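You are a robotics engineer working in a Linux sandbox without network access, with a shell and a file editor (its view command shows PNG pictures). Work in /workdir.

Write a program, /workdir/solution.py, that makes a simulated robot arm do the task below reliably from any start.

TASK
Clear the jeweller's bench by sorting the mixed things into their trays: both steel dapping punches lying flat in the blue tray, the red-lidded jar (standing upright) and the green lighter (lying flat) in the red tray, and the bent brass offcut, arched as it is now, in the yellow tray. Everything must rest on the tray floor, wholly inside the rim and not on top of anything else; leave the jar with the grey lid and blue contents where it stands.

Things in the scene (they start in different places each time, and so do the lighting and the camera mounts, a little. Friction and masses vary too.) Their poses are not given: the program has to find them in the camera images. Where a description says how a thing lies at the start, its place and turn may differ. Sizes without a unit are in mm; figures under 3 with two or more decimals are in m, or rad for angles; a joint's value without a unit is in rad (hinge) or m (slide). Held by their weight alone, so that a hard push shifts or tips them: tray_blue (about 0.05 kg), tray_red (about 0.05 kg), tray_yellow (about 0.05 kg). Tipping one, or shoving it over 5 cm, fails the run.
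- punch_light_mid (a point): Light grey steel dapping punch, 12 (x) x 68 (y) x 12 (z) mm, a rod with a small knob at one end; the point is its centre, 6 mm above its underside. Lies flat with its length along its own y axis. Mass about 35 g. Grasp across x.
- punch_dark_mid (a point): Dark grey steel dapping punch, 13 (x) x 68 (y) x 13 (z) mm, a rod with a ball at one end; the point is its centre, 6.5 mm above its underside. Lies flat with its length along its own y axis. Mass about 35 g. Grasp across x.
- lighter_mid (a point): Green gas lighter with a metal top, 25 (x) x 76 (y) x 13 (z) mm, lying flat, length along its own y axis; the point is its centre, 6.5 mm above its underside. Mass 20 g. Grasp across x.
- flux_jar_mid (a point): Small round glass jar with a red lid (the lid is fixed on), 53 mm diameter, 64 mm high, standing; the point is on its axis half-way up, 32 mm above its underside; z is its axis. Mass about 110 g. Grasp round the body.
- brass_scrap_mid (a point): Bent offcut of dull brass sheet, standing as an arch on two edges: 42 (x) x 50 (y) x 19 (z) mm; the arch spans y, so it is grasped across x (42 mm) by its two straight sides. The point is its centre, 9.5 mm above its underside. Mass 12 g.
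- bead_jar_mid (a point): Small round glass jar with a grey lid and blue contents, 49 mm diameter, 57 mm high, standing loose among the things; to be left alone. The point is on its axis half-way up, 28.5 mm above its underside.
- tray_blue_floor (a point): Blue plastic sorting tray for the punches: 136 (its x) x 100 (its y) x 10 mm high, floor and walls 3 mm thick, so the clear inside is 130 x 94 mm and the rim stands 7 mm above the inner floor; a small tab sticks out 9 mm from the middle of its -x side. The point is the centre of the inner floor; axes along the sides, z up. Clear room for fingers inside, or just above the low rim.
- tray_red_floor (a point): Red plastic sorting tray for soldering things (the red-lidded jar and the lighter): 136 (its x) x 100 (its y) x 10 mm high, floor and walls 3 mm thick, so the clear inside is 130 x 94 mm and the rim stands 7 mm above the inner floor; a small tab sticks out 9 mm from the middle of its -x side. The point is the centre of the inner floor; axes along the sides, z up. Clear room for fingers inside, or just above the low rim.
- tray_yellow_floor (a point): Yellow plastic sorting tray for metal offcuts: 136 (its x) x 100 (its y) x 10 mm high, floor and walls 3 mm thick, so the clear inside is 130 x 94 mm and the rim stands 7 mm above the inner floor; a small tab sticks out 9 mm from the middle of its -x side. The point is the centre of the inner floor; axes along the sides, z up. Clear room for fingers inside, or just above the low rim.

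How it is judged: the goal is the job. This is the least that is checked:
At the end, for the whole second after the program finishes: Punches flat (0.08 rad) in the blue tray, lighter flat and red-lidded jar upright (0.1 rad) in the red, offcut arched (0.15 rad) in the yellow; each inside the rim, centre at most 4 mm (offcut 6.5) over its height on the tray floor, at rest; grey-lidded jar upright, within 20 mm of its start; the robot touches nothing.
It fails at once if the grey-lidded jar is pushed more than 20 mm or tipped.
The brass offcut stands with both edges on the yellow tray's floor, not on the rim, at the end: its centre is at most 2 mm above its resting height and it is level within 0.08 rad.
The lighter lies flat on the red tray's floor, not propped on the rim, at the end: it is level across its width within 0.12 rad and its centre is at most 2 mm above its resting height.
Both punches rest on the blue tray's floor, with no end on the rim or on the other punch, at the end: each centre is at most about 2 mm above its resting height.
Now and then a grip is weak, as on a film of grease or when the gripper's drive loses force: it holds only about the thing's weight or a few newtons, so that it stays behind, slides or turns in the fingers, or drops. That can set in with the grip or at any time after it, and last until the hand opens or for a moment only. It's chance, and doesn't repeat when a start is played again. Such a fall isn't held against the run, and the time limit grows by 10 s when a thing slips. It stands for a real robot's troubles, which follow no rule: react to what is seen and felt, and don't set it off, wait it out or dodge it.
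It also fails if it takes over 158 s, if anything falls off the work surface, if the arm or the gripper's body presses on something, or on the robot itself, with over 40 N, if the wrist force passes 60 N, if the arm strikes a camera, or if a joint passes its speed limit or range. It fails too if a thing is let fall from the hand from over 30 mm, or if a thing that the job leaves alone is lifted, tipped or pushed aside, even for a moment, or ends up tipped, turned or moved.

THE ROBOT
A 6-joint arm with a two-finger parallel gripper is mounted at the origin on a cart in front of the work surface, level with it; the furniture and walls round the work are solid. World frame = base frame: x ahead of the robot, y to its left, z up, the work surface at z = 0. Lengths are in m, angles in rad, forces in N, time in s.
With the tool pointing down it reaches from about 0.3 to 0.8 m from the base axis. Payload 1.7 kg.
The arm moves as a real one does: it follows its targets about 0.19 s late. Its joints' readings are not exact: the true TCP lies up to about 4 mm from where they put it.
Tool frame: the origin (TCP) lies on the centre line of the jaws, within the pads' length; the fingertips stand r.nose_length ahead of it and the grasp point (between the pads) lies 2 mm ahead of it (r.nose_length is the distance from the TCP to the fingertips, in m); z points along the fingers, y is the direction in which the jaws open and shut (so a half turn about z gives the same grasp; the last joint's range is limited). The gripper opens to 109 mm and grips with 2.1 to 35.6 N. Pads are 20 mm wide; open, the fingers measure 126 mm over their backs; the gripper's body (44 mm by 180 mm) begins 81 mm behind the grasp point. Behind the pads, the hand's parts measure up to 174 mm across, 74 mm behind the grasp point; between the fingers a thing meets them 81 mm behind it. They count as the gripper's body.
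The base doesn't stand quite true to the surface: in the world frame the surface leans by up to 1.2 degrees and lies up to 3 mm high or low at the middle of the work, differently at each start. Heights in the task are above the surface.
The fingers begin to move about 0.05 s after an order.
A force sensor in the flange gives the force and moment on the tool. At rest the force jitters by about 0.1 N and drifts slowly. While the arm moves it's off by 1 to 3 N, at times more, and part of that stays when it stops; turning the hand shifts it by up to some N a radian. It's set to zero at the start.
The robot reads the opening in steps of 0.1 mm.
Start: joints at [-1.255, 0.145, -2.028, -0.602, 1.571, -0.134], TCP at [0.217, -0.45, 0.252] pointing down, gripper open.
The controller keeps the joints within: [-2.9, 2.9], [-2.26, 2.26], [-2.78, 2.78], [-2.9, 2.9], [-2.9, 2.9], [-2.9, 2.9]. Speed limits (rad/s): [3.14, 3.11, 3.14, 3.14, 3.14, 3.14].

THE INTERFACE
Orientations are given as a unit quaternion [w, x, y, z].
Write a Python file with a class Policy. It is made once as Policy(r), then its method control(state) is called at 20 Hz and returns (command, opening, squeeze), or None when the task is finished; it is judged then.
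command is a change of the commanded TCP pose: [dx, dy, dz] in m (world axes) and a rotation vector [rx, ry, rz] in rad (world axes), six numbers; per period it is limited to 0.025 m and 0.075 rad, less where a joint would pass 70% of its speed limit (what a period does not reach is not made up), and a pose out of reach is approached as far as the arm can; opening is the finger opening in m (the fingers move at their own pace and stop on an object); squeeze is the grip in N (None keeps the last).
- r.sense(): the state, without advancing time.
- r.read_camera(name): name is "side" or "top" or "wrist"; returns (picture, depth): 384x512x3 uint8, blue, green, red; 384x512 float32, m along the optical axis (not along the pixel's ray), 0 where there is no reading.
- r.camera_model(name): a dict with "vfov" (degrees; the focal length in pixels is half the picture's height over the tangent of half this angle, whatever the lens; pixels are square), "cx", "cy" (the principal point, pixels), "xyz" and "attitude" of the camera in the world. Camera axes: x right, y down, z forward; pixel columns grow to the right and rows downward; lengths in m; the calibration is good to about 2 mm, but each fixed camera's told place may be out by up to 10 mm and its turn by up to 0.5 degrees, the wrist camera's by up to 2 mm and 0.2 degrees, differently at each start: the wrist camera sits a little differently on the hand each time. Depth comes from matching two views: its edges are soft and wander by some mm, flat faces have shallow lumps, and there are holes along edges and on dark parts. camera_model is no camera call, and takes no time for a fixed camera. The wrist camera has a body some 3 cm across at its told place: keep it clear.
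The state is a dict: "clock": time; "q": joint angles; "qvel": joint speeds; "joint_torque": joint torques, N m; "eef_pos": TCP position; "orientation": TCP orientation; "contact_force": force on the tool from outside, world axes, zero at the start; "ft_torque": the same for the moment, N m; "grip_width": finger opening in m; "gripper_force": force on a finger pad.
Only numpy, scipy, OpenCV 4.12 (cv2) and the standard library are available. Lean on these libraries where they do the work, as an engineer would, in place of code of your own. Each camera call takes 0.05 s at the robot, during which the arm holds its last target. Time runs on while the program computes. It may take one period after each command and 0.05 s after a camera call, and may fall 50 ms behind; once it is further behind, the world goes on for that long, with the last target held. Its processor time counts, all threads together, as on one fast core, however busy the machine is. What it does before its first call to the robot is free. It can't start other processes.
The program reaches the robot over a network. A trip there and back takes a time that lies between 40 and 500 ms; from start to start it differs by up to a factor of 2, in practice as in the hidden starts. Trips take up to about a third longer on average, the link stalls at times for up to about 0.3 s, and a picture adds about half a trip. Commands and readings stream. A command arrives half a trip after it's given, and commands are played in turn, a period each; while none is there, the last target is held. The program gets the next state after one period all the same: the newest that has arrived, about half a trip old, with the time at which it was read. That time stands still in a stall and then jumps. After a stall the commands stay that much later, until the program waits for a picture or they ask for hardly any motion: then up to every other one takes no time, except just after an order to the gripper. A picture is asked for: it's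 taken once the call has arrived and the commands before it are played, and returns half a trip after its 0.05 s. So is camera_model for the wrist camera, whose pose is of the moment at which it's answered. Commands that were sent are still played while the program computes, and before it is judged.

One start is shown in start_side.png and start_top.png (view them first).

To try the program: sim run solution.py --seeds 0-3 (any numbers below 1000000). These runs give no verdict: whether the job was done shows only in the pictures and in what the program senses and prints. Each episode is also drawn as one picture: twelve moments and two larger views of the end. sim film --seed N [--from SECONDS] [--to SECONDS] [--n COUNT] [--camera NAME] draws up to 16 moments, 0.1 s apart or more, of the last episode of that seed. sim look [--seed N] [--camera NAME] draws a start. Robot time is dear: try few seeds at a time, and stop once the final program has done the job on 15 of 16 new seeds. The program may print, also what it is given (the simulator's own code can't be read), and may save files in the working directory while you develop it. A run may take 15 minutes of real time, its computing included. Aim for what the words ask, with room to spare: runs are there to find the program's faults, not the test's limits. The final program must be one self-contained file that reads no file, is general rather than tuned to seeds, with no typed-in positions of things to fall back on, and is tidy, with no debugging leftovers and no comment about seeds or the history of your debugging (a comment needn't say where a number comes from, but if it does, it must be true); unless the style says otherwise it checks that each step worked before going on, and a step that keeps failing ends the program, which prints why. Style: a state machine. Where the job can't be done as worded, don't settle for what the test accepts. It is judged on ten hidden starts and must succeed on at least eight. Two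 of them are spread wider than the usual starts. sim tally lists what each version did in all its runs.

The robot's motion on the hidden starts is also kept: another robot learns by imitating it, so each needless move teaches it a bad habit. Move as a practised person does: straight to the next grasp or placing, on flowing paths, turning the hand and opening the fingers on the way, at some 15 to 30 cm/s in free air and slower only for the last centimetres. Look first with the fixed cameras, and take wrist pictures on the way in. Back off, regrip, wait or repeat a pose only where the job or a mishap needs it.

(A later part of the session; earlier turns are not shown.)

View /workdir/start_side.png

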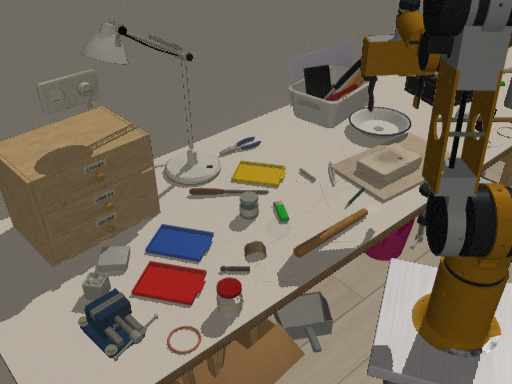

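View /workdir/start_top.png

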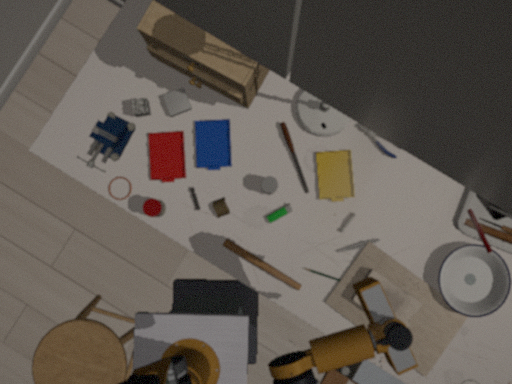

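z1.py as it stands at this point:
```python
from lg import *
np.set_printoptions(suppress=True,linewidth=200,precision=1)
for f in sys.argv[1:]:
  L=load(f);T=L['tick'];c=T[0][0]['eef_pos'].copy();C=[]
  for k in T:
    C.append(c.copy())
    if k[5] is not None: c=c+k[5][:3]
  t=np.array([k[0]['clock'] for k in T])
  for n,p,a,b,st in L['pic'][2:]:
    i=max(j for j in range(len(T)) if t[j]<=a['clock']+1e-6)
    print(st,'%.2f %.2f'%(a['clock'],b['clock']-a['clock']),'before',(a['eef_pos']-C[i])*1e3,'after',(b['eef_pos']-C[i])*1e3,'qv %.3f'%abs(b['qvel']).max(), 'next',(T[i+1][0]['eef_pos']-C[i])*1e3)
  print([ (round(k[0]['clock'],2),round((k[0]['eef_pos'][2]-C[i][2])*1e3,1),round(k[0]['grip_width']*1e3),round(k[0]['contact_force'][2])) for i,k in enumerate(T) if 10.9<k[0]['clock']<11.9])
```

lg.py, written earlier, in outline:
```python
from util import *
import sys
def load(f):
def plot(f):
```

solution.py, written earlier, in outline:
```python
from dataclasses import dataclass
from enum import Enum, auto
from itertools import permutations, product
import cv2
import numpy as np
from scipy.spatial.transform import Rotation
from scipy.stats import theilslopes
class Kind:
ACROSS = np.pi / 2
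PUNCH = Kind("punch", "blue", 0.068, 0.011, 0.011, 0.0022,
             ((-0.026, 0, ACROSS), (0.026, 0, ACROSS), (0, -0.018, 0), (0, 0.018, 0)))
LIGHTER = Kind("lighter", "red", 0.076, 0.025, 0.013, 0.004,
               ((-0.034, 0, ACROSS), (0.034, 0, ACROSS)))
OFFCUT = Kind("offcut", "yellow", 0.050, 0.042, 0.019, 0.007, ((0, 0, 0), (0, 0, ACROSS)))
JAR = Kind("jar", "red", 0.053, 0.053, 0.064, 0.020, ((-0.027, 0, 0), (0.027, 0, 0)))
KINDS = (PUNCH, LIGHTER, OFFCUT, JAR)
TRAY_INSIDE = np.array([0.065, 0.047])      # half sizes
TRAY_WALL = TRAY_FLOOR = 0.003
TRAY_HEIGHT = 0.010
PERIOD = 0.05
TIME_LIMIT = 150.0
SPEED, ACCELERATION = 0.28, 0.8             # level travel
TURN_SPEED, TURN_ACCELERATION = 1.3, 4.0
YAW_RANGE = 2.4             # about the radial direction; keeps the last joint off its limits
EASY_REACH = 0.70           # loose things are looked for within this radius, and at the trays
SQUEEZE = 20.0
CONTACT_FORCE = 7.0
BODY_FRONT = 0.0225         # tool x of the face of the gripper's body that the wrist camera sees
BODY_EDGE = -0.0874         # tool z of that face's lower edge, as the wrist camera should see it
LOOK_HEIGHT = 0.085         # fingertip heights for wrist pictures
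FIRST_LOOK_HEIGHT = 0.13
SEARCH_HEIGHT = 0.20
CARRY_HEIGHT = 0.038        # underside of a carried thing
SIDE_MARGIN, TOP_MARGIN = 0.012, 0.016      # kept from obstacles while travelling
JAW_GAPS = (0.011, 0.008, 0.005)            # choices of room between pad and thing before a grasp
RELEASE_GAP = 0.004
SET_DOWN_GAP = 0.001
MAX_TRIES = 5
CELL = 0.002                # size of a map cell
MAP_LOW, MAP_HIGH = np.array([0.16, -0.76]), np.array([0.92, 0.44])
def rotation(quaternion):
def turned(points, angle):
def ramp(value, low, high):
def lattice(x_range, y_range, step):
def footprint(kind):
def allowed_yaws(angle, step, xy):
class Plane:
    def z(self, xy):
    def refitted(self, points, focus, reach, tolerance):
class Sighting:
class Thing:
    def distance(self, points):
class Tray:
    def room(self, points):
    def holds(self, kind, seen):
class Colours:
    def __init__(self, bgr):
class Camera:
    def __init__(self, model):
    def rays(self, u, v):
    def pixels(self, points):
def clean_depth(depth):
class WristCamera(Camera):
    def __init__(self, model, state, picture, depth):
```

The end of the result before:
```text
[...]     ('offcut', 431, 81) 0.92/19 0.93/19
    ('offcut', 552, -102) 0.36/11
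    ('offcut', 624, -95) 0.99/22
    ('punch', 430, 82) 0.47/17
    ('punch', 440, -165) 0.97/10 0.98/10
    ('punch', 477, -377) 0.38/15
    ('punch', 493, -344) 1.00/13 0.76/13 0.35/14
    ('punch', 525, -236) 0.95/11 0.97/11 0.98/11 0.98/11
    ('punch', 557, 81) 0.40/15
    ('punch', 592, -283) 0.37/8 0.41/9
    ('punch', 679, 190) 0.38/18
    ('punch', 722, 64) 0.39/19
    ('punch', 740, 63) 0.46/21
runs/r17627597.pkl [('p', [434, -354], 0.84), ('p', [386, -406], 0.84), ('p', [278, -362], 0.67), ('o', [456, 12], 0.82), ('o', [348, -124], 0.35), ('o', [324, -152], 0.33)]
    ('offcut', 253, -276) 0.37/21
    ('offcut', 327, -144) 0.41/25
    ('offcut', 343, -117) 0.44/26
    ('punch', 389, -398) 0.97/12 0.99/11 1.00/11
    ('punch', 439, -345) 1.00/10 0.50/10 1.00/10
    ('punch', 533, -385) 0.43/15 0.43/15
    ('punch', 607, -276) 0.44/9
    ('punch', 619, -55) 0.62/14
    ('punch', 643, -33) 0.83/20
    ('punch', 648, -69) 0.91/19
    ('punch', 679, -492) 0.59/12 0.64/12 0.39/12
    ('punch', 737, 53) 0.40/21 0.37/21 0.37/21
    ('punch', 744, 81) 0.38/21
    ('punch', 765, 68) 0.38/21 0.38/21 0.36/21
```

```bash
cd /workdir; rm runs/r17627205.pkl runs/r17627597.pkl; cat solution.py tail.py > dev.py; sim run dev.py --seeds 2,3,5,6
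```

```text
seed 2: ran (41.84 s, 0.09 s of it while the program computed)
  peaks (forces smoothed over 0.04 s; joint_speed as a share of its limit): {'wrist_N': 7.74, 'joint_speed': 0.47}
  printed:
    runs/r18005131.pkl
          . w 23.7 hang 3.4 | seen hang 3.3 ahead -2.0/-0.0 pitch -0.002
      7.3 s  lighter: placed top -0.0 pitch -0.005 room 8.1
     10.8 s  first punch: slipped out of the fingers
          . w 10.4 hang 2.9 | seen hang 2.7 ahead -2.0/-0.0 pitch -0.013
     16.0 s  first punch: placed top -0.6 pitch -0.008 room 11.3
          . w 50.4 hang 20.6 | seen hang 21.3 ahead -4.5/-0.0 pitch -0.004
     24.4 s  jar: placed top -0.4 pitch -0.001 room 13.1
          . w 37.6 hang 7.1 | seen hang 8.1 ahead 2.0/-0.0 pitch 0.000
     32.3 s  offcut: placed top 0.1 pitch 0.000 room 25.7
          . w 11.5 hang 2.9 | seen hang 2.6 ahead 0.0/-0.0 pitch -0.009
     39.3 s  second punch: placed top 0.4 pitch -0.011 room 12.9
    Done: all five things are in their trays.
seed 3: ran (38.62 s, 0.08 s of it while the program computed)
  peaks (forces smoothed over 0.04 s; joint_speed as a share of its limit): {'wrist_N': 6.73, 'joint_speed': 0.42}
  printed:
    runs/r18005414.pkl
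          . w 23.7 hang 3.9 | seen hang 3.0 ahead 0.0/-0.0 pitch 0.004
      6.9 s  lighter: placed top 0.2 pitch 0.004 room 8.6
          . w 11.6 hang 2.9 | seen hang 1.7 ahead 0.0/-0.0 pitch -0.012
     13.8 s  second punch: placed top 0.5 pitch -0.011 room 12.9
          . w 51.1 hang 20.5 | seen hang 20.2 ahead -2.5/-0.0 pitch -0.000
     20.6 s  jar: placed top 0.1 pitch 0.002 room 11.7
          . w 10.5 hang 2.5 | seen hang 2.6 ahead 0.0/-0.0 pitch -0.018
     29.3 s  first punch: placed top -0.5 pitch -0.013 room 12.7
          . w 37.6 hang 7.1 | seen hang 5.6 ahead 0.0/-0.0 pitch 0.000
     36.1 s  offcut: placed top 0.3 pitch 0.000 room 25.8
    Done: all five things are in their trays.
seed 5: ran (36.09 s, 0.12 s of it while the program computed)
  peaks (forces smoothed over 0.04 s; joint_speed as a share of its limit): {'wrist_N': 7.68, 'joint_speed': 0.52}
  printed:
    runs/r18004778.pkl
          . w 11.8 hang 2.2 | seen hang 1.3 ahead -2.0/-0.0 pitch 0.015
      7.0 s  first punch: placed top 0.5 pitch 0.012 room 23.0
          . w 38.3 hang 7.3 | seen hang 7.6 ahead -4.0/-5.0 pitch 0.000
     14.0 s  offcut: placed top 0.2 pitch 0.000 room 21.8
          . w 23.7 hang 5.0 | seen hang 4.8 ahead 0.0/-0.0 pitch -0.007
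     20.3 s  lighter: placed top 0.1 pitch -0.004 room 7.7
          . w 50.8 hang 20.6 | seen hang 20.5 ahead -2.5/-0.0 pitch -0.002
     26.9 s  jar: placed top -0.1 pitch -0.001 room 11.6
          . w 10.4 hang 2.8 | seen hang 3.2 ahead 0.0/-0.0 pitch 0.010
     33.6 s  second punch: placed top -0.4 pitch 0.013 room 23.1
    Done: all five things are in their trays.
seed 6: ran (39.25 s, 0.08 s of it while the program computed)
  peaks (forces smoothed over 0.04 s; joint_speed as a share of its limit): {'wrist_N': 6.95, 'joint_speed': 0.51}
  printed:
    runs/r18004622.pkl
          . w 23.7 hang 5.3 | seen hang 5.5 ahead -8.0/-0.0 pitch -0.007
      7.3 s  lighter: placed top -0.0 pitch -0.003 room 7.4
          . w 50.0 hang 20.7 | seen hang 21.0 ahead -0.5/-0.0 pitch -0.002
     13.3 s  jar: placed top -0.3 pitch 0.000 room 11.3
          . w 37.6 hang 7.2 | seen hang 7.3 ahead 2.0/-0.0 pitch 0.000
     20.0 s  offcut: placed top 0.2 pitch 0.000 room 25.8
          . w 11.5 hang 2.8 | seen hang 2.0 ahead 2.0/-0.0 pitch 0.013
     27.0 s  first punch: placed top 0.3 pitch 0.007 room 23.1
     31.0 s  second punch: slipped out of the fingers
          . w 10.4 hang 3.3 | seen hang 3.3 ahead 0.0/-0.0 pitch 0.012
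     36.8 s  second punch: placed top -0.6 pitch 0.012 room 22.9
    Done: all five things are in their trays.
seed 2 drawn, picture: /workdir/pics/film_32_2.png
seed 3 drawn, picture: /workdir/pics/film_32_3.png
seed 5 drawn, picture: /workdir/pics/film_32_5.png
seed 6 drawn, picture: /workdir/pics/film_32_6.png
4 run
```

```bash
cd /workdir; python3 lg.py runs/r18005131.pkl; cat > ends.py <<'E'
import cv2,sys,numpy as np
t=[cv2.imread(f)[675:,600:][90:370,60:500] for f in sys.argv[1:]]
t=[cv2.resize(i,None,fx=1.1,fy=1.1) for i in t]
for i,f in zip(t,sys.argv[1:]): cv2.putText(i,f.split('_')[-1][:-4],(5,20),0,.7,(0,0,255),2)
t+=[t[0]*0]*(-len(t)%4)
cv2.imwrite('e.png',np.vstack([np.hstack(t[i:i+4]) for i in range(0,len(t),4)]))
E
python3 ends.py pics/film_32_*.png; OMP_NUM_THREADS=1 OPENBLAS_NUM_THREADS=1 python3 replay.py runs/r18004622.pkl 8 m1.png
```

View /workdir/m.png

View /workdir/e.png

View /workdir/m1.png

```text
cpu [(0.0, 0.4), (2.0, 0.19), (6.0, 0.14), (7.1, 0.12), (8.4, 0.15), (10.8, 0.06), (11.7, 0.11), (14.6, 0.14), (15.8, 0.09), (17.2, 0.11), (22.9, 0.15), (24.2, 0.07), (26.9, 0.1), (30.6, 0.13), (32.1, 0.1), (34.0, 0.1), (37.9, 0.14), (39.1, 0.07), (40.3, 0.16)]
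[('first punch', (array([452., -28.]), 0.93)), ('second punch', (array([ 454., -222.]), 0.64)), ('lighter', (array([ 416., -296.]), 0.85)), ('offcut', (array([ 424., -100.]), 0.71)), ('jar', (array([448., 115.]), 1.0))]
2.2 lighter [([426.0, -291.0], 0.97, np.float64(13.1))] -> [('lig', [426.0, -291.0], '10')]
2.3 punch [([458.0, -217.0], 0.96, np.float64(10.1)), ([455.0, -295.0], 0.36, np.float64(12.1))] -> [('fir', [454.0, -22.0], '00'), ('sec', [458.0, -217.0], '10')]
2.3 offcut [([431.0, -94.0], 0.98, np.float64(18.8))] -> [('off', [431.0, -94.0], '10')]
6.3 punch [([453.0, -21.0], 0.99, np.float64(11.6)), ([726.0, 57.0], 0.54, np.float64(19.7))] -> [('fir', [453.0, -21.0], '10'), ('sec', [458.0, -217.0], '10')]
  7.3 s  lighter: placed
```

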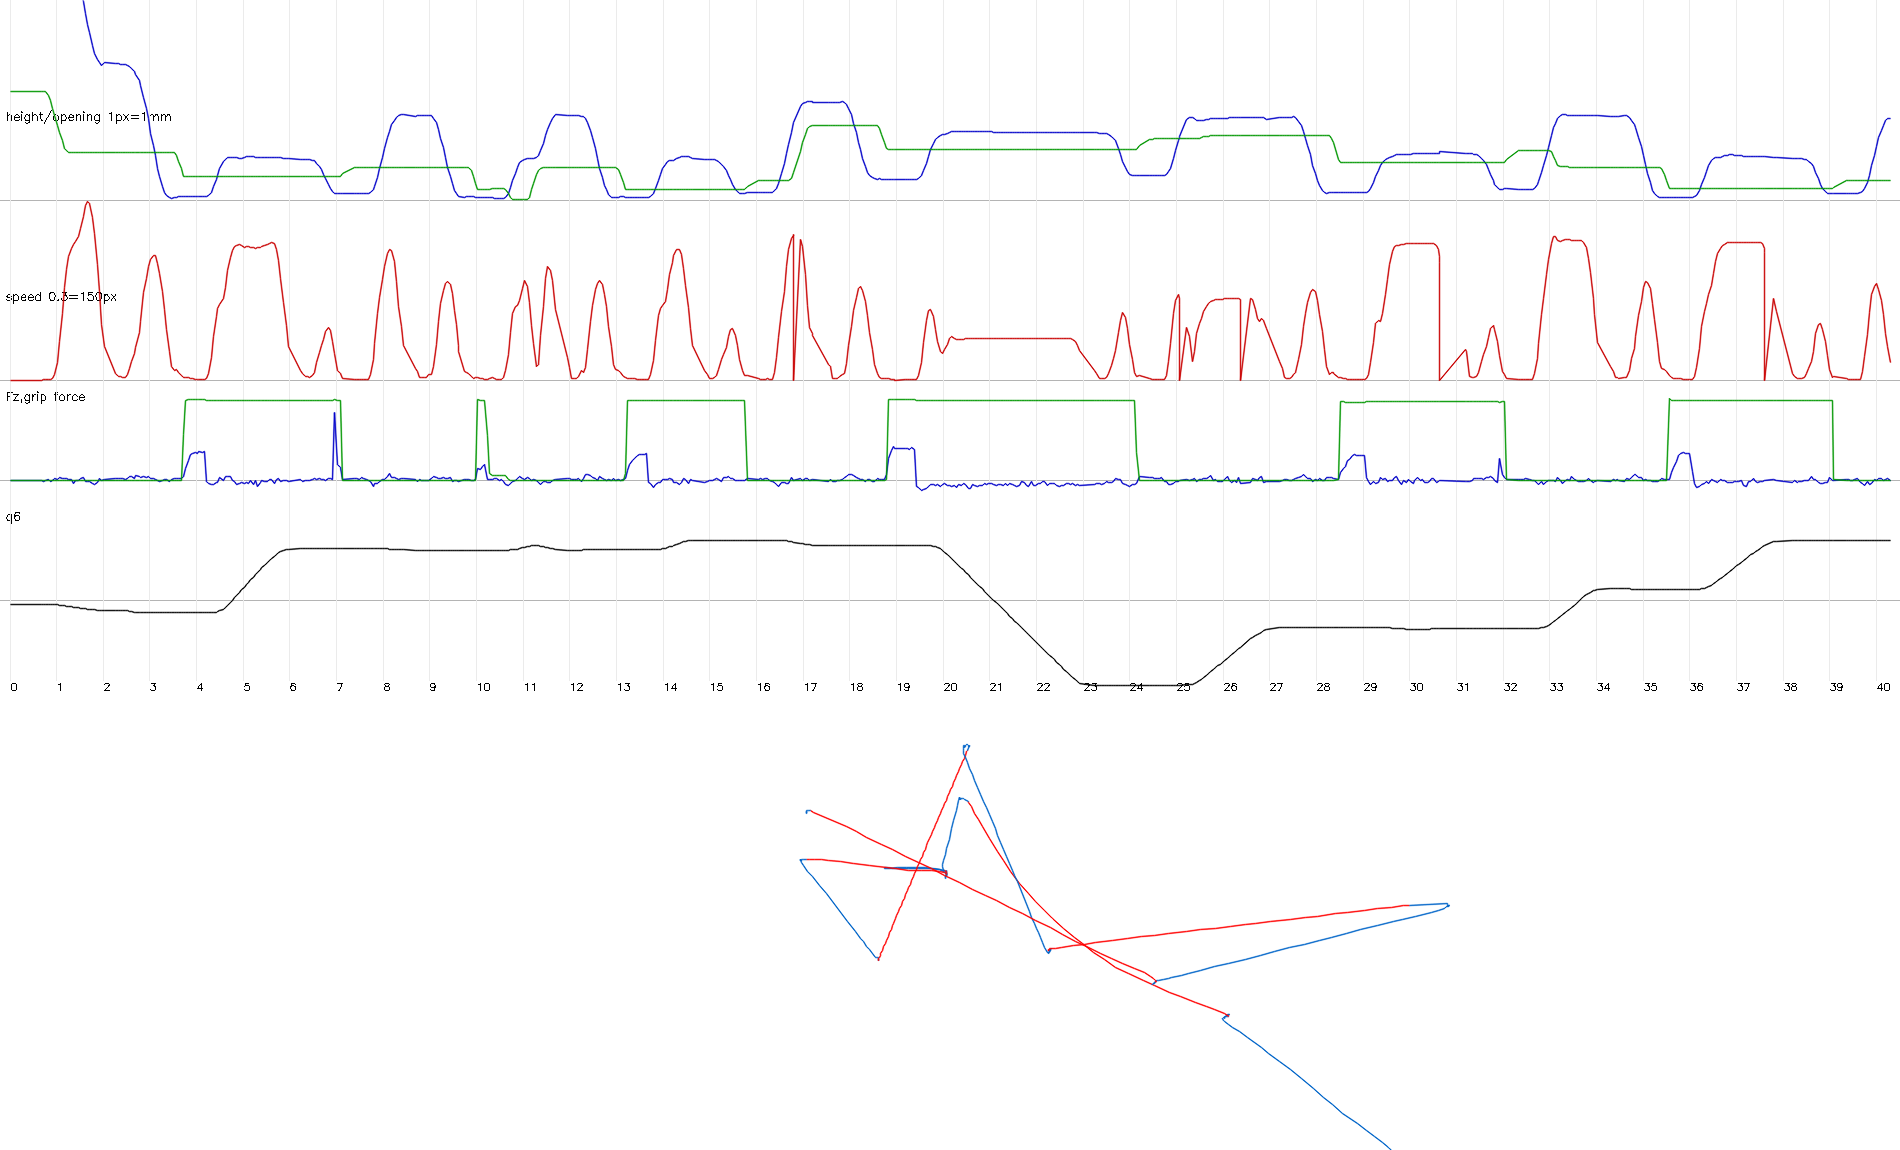

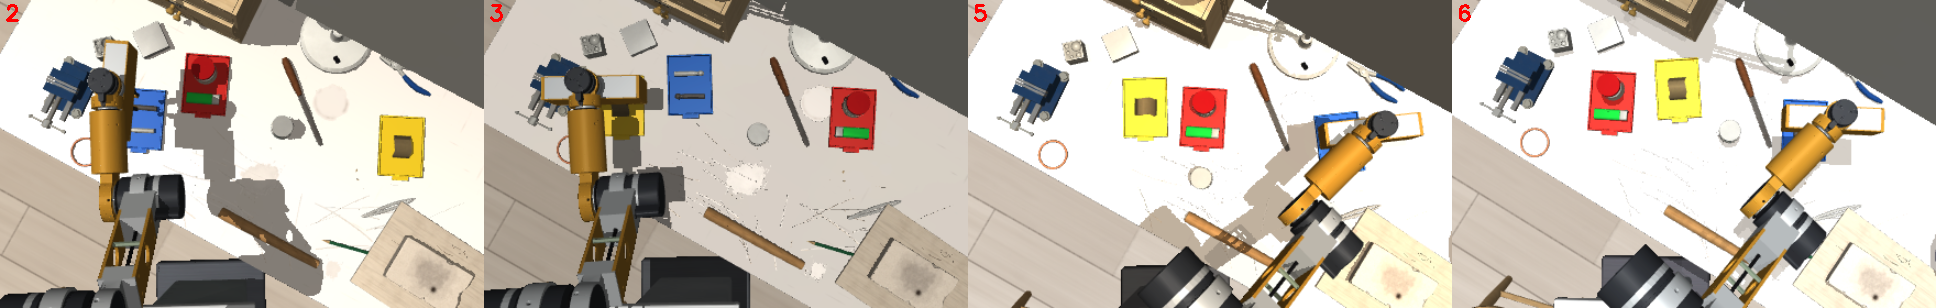

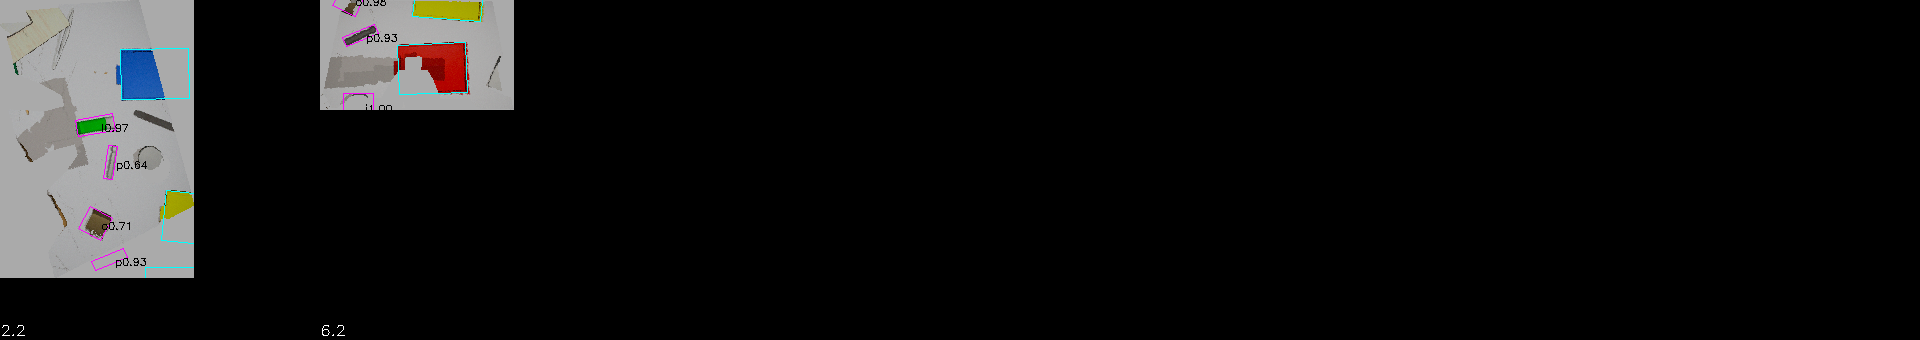

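```bash
cd /workdir; python3 z1.py runs/r18004622.pkl runs/r18005131.pkl | grep -v '^\[' ; cat > z4.py <<'E'
from lg import *
np.set_printoptions(suppress=True,linewidth=200,precision=1)
L=load('runs/r18004622.pkl')
for k in L['tick']:
    if 1.7<k[0]['clock']<4: print('%.2f'%k[0]['clock'],k[0]['eef_pos']*1e3,k[1][:3]*1e3,'%.3f %.1f'%(k[1][3],k[0]['grip_width']*1e3))
cv2.imwrite('m.png',np.hstack([L['pic'][i][1][0] for i in (2,3)]))
E
python3 z4.py
```

View /workdir/m.png

```text
('approach', 'lighter') 1.93 0.28 before [-17.8 -15.3  13.1] after [-2.2 -0.9  1.5] qv 0.030 next [-1.4 -1.   1.8]
('carry', 'lighter') 6.01 0.20 before [-3.5 -2.8  1.6] after [-0.8 -1.2  1.4] qv 0.030 next [-0.5 -1.1  1.3]
('release', 'lighter') 7.17 0.17 before [ 0.1 -0.3  1.2] after [ 0.4 -0.4  1.4] qv 0.003 next [ 0.4 -0.4  1.4]
('approach', 'jar') 8.63 0.17 before [ 3.5 -2.8  0.7] after [ 1.2 -1.4  0.4] qv 0.018 next [ 0.9 -1.2  0.4]
('carry', 'jar') 11.91 0.18 before [-7.9  2.8  2.9] after [-1.7  0.3  2.3] qv 0.057 next [-1.1  0.2  2.2]
('release', 'jar') 13.09 0.18 before [-0.2 -0.4  1. ] after [ 0.4 -0.4  1.6] qv 0.005 next [ 0.5 -0.4  1.6]
('approach', 'offcut') 15.17 0.28 before [15.7 10.4  0. ] after [1.5 0.2 0.7] qv 0.053 next [1.  0.1 0.6]
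('carry', 'offcut') 18.70 0.18 before [-5.9 -3.6  3.6] after [-0.9 -2.9  2.9] qv 0.073 next [-0.6 -2.4  2.6]
('release', 'offcut') 19.83 0.17 before [ 0.1 -0.5  1.3] after [ 0.4 -0.5  1.5] qv 0.005 next [ 0.4 -0.5  1.5]
('approach', 'first punch') 21.52 0.20 before [ 9.3 -4.   1.6] after [ 2.1 -1.   1.2] qv 0.050 next [ 1.5 -0.9  0.9]
('carry', 'first punch') 25.67 0.18 before [ 0.3 -0.1  1.6] after [ 0.2 -0.3  1.1] qv 0.004 next [ 0.2 -0.3  1. ]
('release', 'first punch') 26.79 0.18 before [-0.6  0.2  0.3] after [-0.3 -0.   0.6] qv 0.003 next [-0.2 -0.   0.7]
('approach', 'second punch') 28.78 0.17 before [ 0.2 -4.1  0.7] after [-0.1 -2.1  0.5] qv 0.029 next [-0.1 -1.7  0.5]
('approach', 'second punch') 31.78 0.19 before [ 2.3 -4.6 -0.1] after [ 0.3 -1.6  0.1] qv 0.025 next [ 0.1 -1.1 -0.2]
('carry', 'second punch') 35.32 0.18 before [1.5 2.9 3.1] after [1.2 1.  2.3] qv 0.032 next [0.9 0.6 2. ]
('release', 'second punch') 36.40 0.40 before [-0.1 -0.2  0.9] after [ 0.4 -0.6  1.4] qv 0.001 next [ 0.4 -0.6  1.4]
1.73 [ 359.9 -342.7  199.1] [ 416.  -296.   140.8] -0.262 47.0
1.77 [ 368.9 -335.6  191.2] [ 416.  -296.   140.8] -0.262 47.0
1.82 [ 379.3 -327.1  182.5] [ 416.  -296.   140.8] -0.262 47.0
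1.88 [ 390.5 -318.   173.7] [ 416.  -296.   140.8] -0.262 47.0
1.93 [ 398.3 -310.9  167.4] [ 413.8 -296.5  141.7] -0.266 47.0
2.26 [ 414.6 -296.7  156.1] [ 415.2 -295.8  141. ] -0.255 47.0
2.31 [ 415.  -296.8  156.2] [ 418.1 -294.5  139.1] -0.230 47.0
2.36 [ 415.3 -296.7  156.1] [ 421.6 -292.9  135.5] -0.200 47.0
2.39 [ 415.5 -296.7  156. ] [ 424.5 -291.5  130. ] -0.176 47.0
2.44 [ 415.7 -296.5  155.8] [ 425.9 -290.9  122.4] -0.164 47.0
2.51 [ 416.8 -296.1  155.4] [ 426.  -290.8  112.9] -0.163 47.0
2.56 [ 418.6 -295.6  154.5] [ 426.  -290.8  101.7] -0.163 47.0
2.61 [ 421.2 -294.7  152.6] [ 426.  -290.8   89.4] -0.163 47.0
2.65 [ 423.5 -293.8  149.9] [ 426.  -290.8   76.4] -0.163 47.0
2.71 [ 426.5 -292.9  144.2] [ 426.  -290.8   63.3] -0.163 47.0
2.76 [ 429.2 -293.2  138.2] [ 426.  -290.8   51. ] -0.163 47.0
2.81 [ 431.1 -293.6  130.4] [ 426.  -290.8   39.8] -0.163 47.0
2.86 [ 431.8 -293.6  120.2] [ 426.  -290.8   30.3] -0.163 47.0
2.91 [ 432.  -293.5  108.5] [ 426.  -290.8   22.7] -0.163 47.0
2.96 [ 432.  -293.3   95.9] [ 426.  -290.8   17.2] -0.163 47.0
3.01 [ 431.8 -293.1   83.1] [ 426.  -290.8   13.6] -0.163 47.0
3.05 [ 431.6 -292.9   72.8] [ 426.  -290.8   11.7] -0.163 47.0
3.11 [ 431.2 -292.5   59.2] [ 426.  -290.8   11. ] -0.163 47.0
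3.16 [ 430.8 -292.1   49.1] [ 426.  -290.8   10.9] -0.163 47.0
3.21 [ 430.2 -291.6   40.6] [ 426.  -290.8   10.9] -0.163 47.0
3.26 [ 429.6 -291.    34. ] [ 426.  -290.8   10.9] -0.163 47.0
3.31 [ 429.2 -290.6   29.3] [ 426.  -290.8   10.9] -0.163 47.0
3.36 [ 429.  -290.5   26.6] [ 426.  -290.8   10.9] -0.163 47.0
3.40 [ 429.1 -290.6   25.7] [ 426.  -290.8   10.9] -0.163 47.0
3.46 [ 429.5 -290.9   25.5] [ 426.  -290.8   10.9] -0.163 47.0
3.51 [ 429.8 -291.1   25.9] [ 426.  -290.8   10.9] -0.163 46.4
3.54 [ 429.9 -291.3   26.1] [ 426.  -290.8   10.9] -0.163 43.6
3.61 [ 430.1 -291.4   26.3] [ 426.  -290.8   10.9] -0.163 34.9
3.65 [ 430.2 -291.4   26.3] [ 426.  -290.8   10.9] -0.163 28.7
3.69 [ 430.1 -291.4   26.2] [ 426.  -290.8   10.9] -0.163 23.7
3.73 [ 430.1 -291.4   26.2] [ 426.  -290.8   10.9] -0.163 23.7
3.81 [ 430.1 -291.4   26.2] [ 426.  -290.8   10.9] -0.163 23.7
3.86 [ 430.1 -291.4   26.2] [ 426.  -290.8   11. ] -0.163 23.7
3.91 [ 430.1 -291.4   26.2] [ 426.  -290.8   12.3] -0.163 23.7
3.95 [ 430.1 -291.4   26.2] [ 426.  -290.8   15.3] -0.163 23.7
Traceback (most recent call last):
  File "/workdir/z1.py", line 11, in <module>
    print(st,'%.2f %.2f'%(a['clock'],b['clock']-a['clock']),'before',(a['eef_pos']-C[i])*1e3,'after',(b['eef_pos']-C[i])*1e3,'qv %.3f'%abs(b['qvel']).max(), 'next',(T[i+1][0]['eef_pos']-C[i])*1e3)
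                                                                                                                                                                     ~^^^^^
IndexError: list index out of range
```

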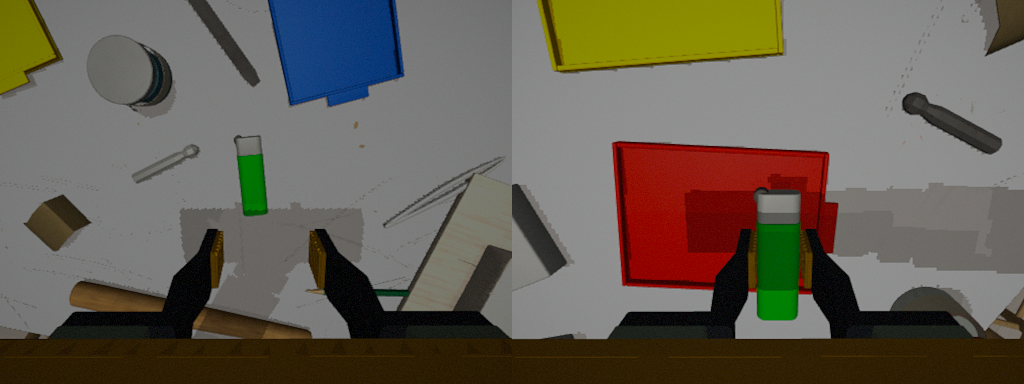

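```bash
cd /workdir; cat > z5.py <<'E'
from lg import *
import solution as S
D=[]
for f in sorted(glob.glob('runs/*.pkl')):
  L=load(f);D.append((L['model']['top'],L['pic'][0][1],L['model']['wrist'],L['pic'][1][3],L['pic'][1][1],[(p[1],p[3]) for p in L['pic'][2:] if p[4][0]=='approach']))
for f in glob.glob('data/[t]*.pkl'):
  d=pickle.load(open(f,'rb'));D.append((d['top_m'],d['top'],d['wrist_m'],d['s0'],d['wrist'],[(p[0],p[4]) for p in d['pics']]))
for tm,tp,wm,s0,wp,pics in D:
  v=S.TopView(tm,*tp,s0['eef_pos']);q=v.sightings(S.OFFCUT,1)[0];cam=S.WristCamera(wm,s0,*wp);truth=None
  for p,b in pics:
    w=S.WristView(cam,*p,b,v.plane,False);w.make_patch();z=[z for z in w.sightings(S.OFFCUT,1) if z.score>.85 and np.linalg.norm(z.xy-q.xy)<.03]
    if z: truth=z[0].angle;break
  if truth is None: continue
  P=v.patch;out=[]
  for r in(.012,.015):
    own=np.linalg.norm(P.xy-q.xy,axis=-1)<r;l=cv2.GaussianBlur(np.log(P.colours.brightness),(0,0),.8);gy,gx=np.gradient(l)
    a=np.angle(((gx+1j*gy)[own]**2).sum())/2;out.append(round((a-truth+np.pi/2)%np.pi-np.pi/2,2))
  print(out)
E
OMP_NUM_THREADS=1 OPENBLAS_NUM_THREADS=1 python3 z5.py
```

```text
[np.float64(0.06), np.float64(-1.16)]
[np.float64(0.2), np.float64(-0.89)]
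[np.float64(0.01), np.float64(0.0)]
[np.float64(0.02), np.float64(0.07)]
[np.float64(-0.19), np.float64(-0.4)]
[np.float64(0.01), np.float64(0.0)]
[np.float64(0.06), np.float64(0.1)]
[np.float64(0.02), np.float64(0.01)]
[np.float64(0.12), np.float64(0.08)]
[np.float64(-0.01), np.float64(0.03)]
[np.float64(-0.21), np.float64(-0.42)]
[np.float64(0.03), np.float64(0.02)]
```

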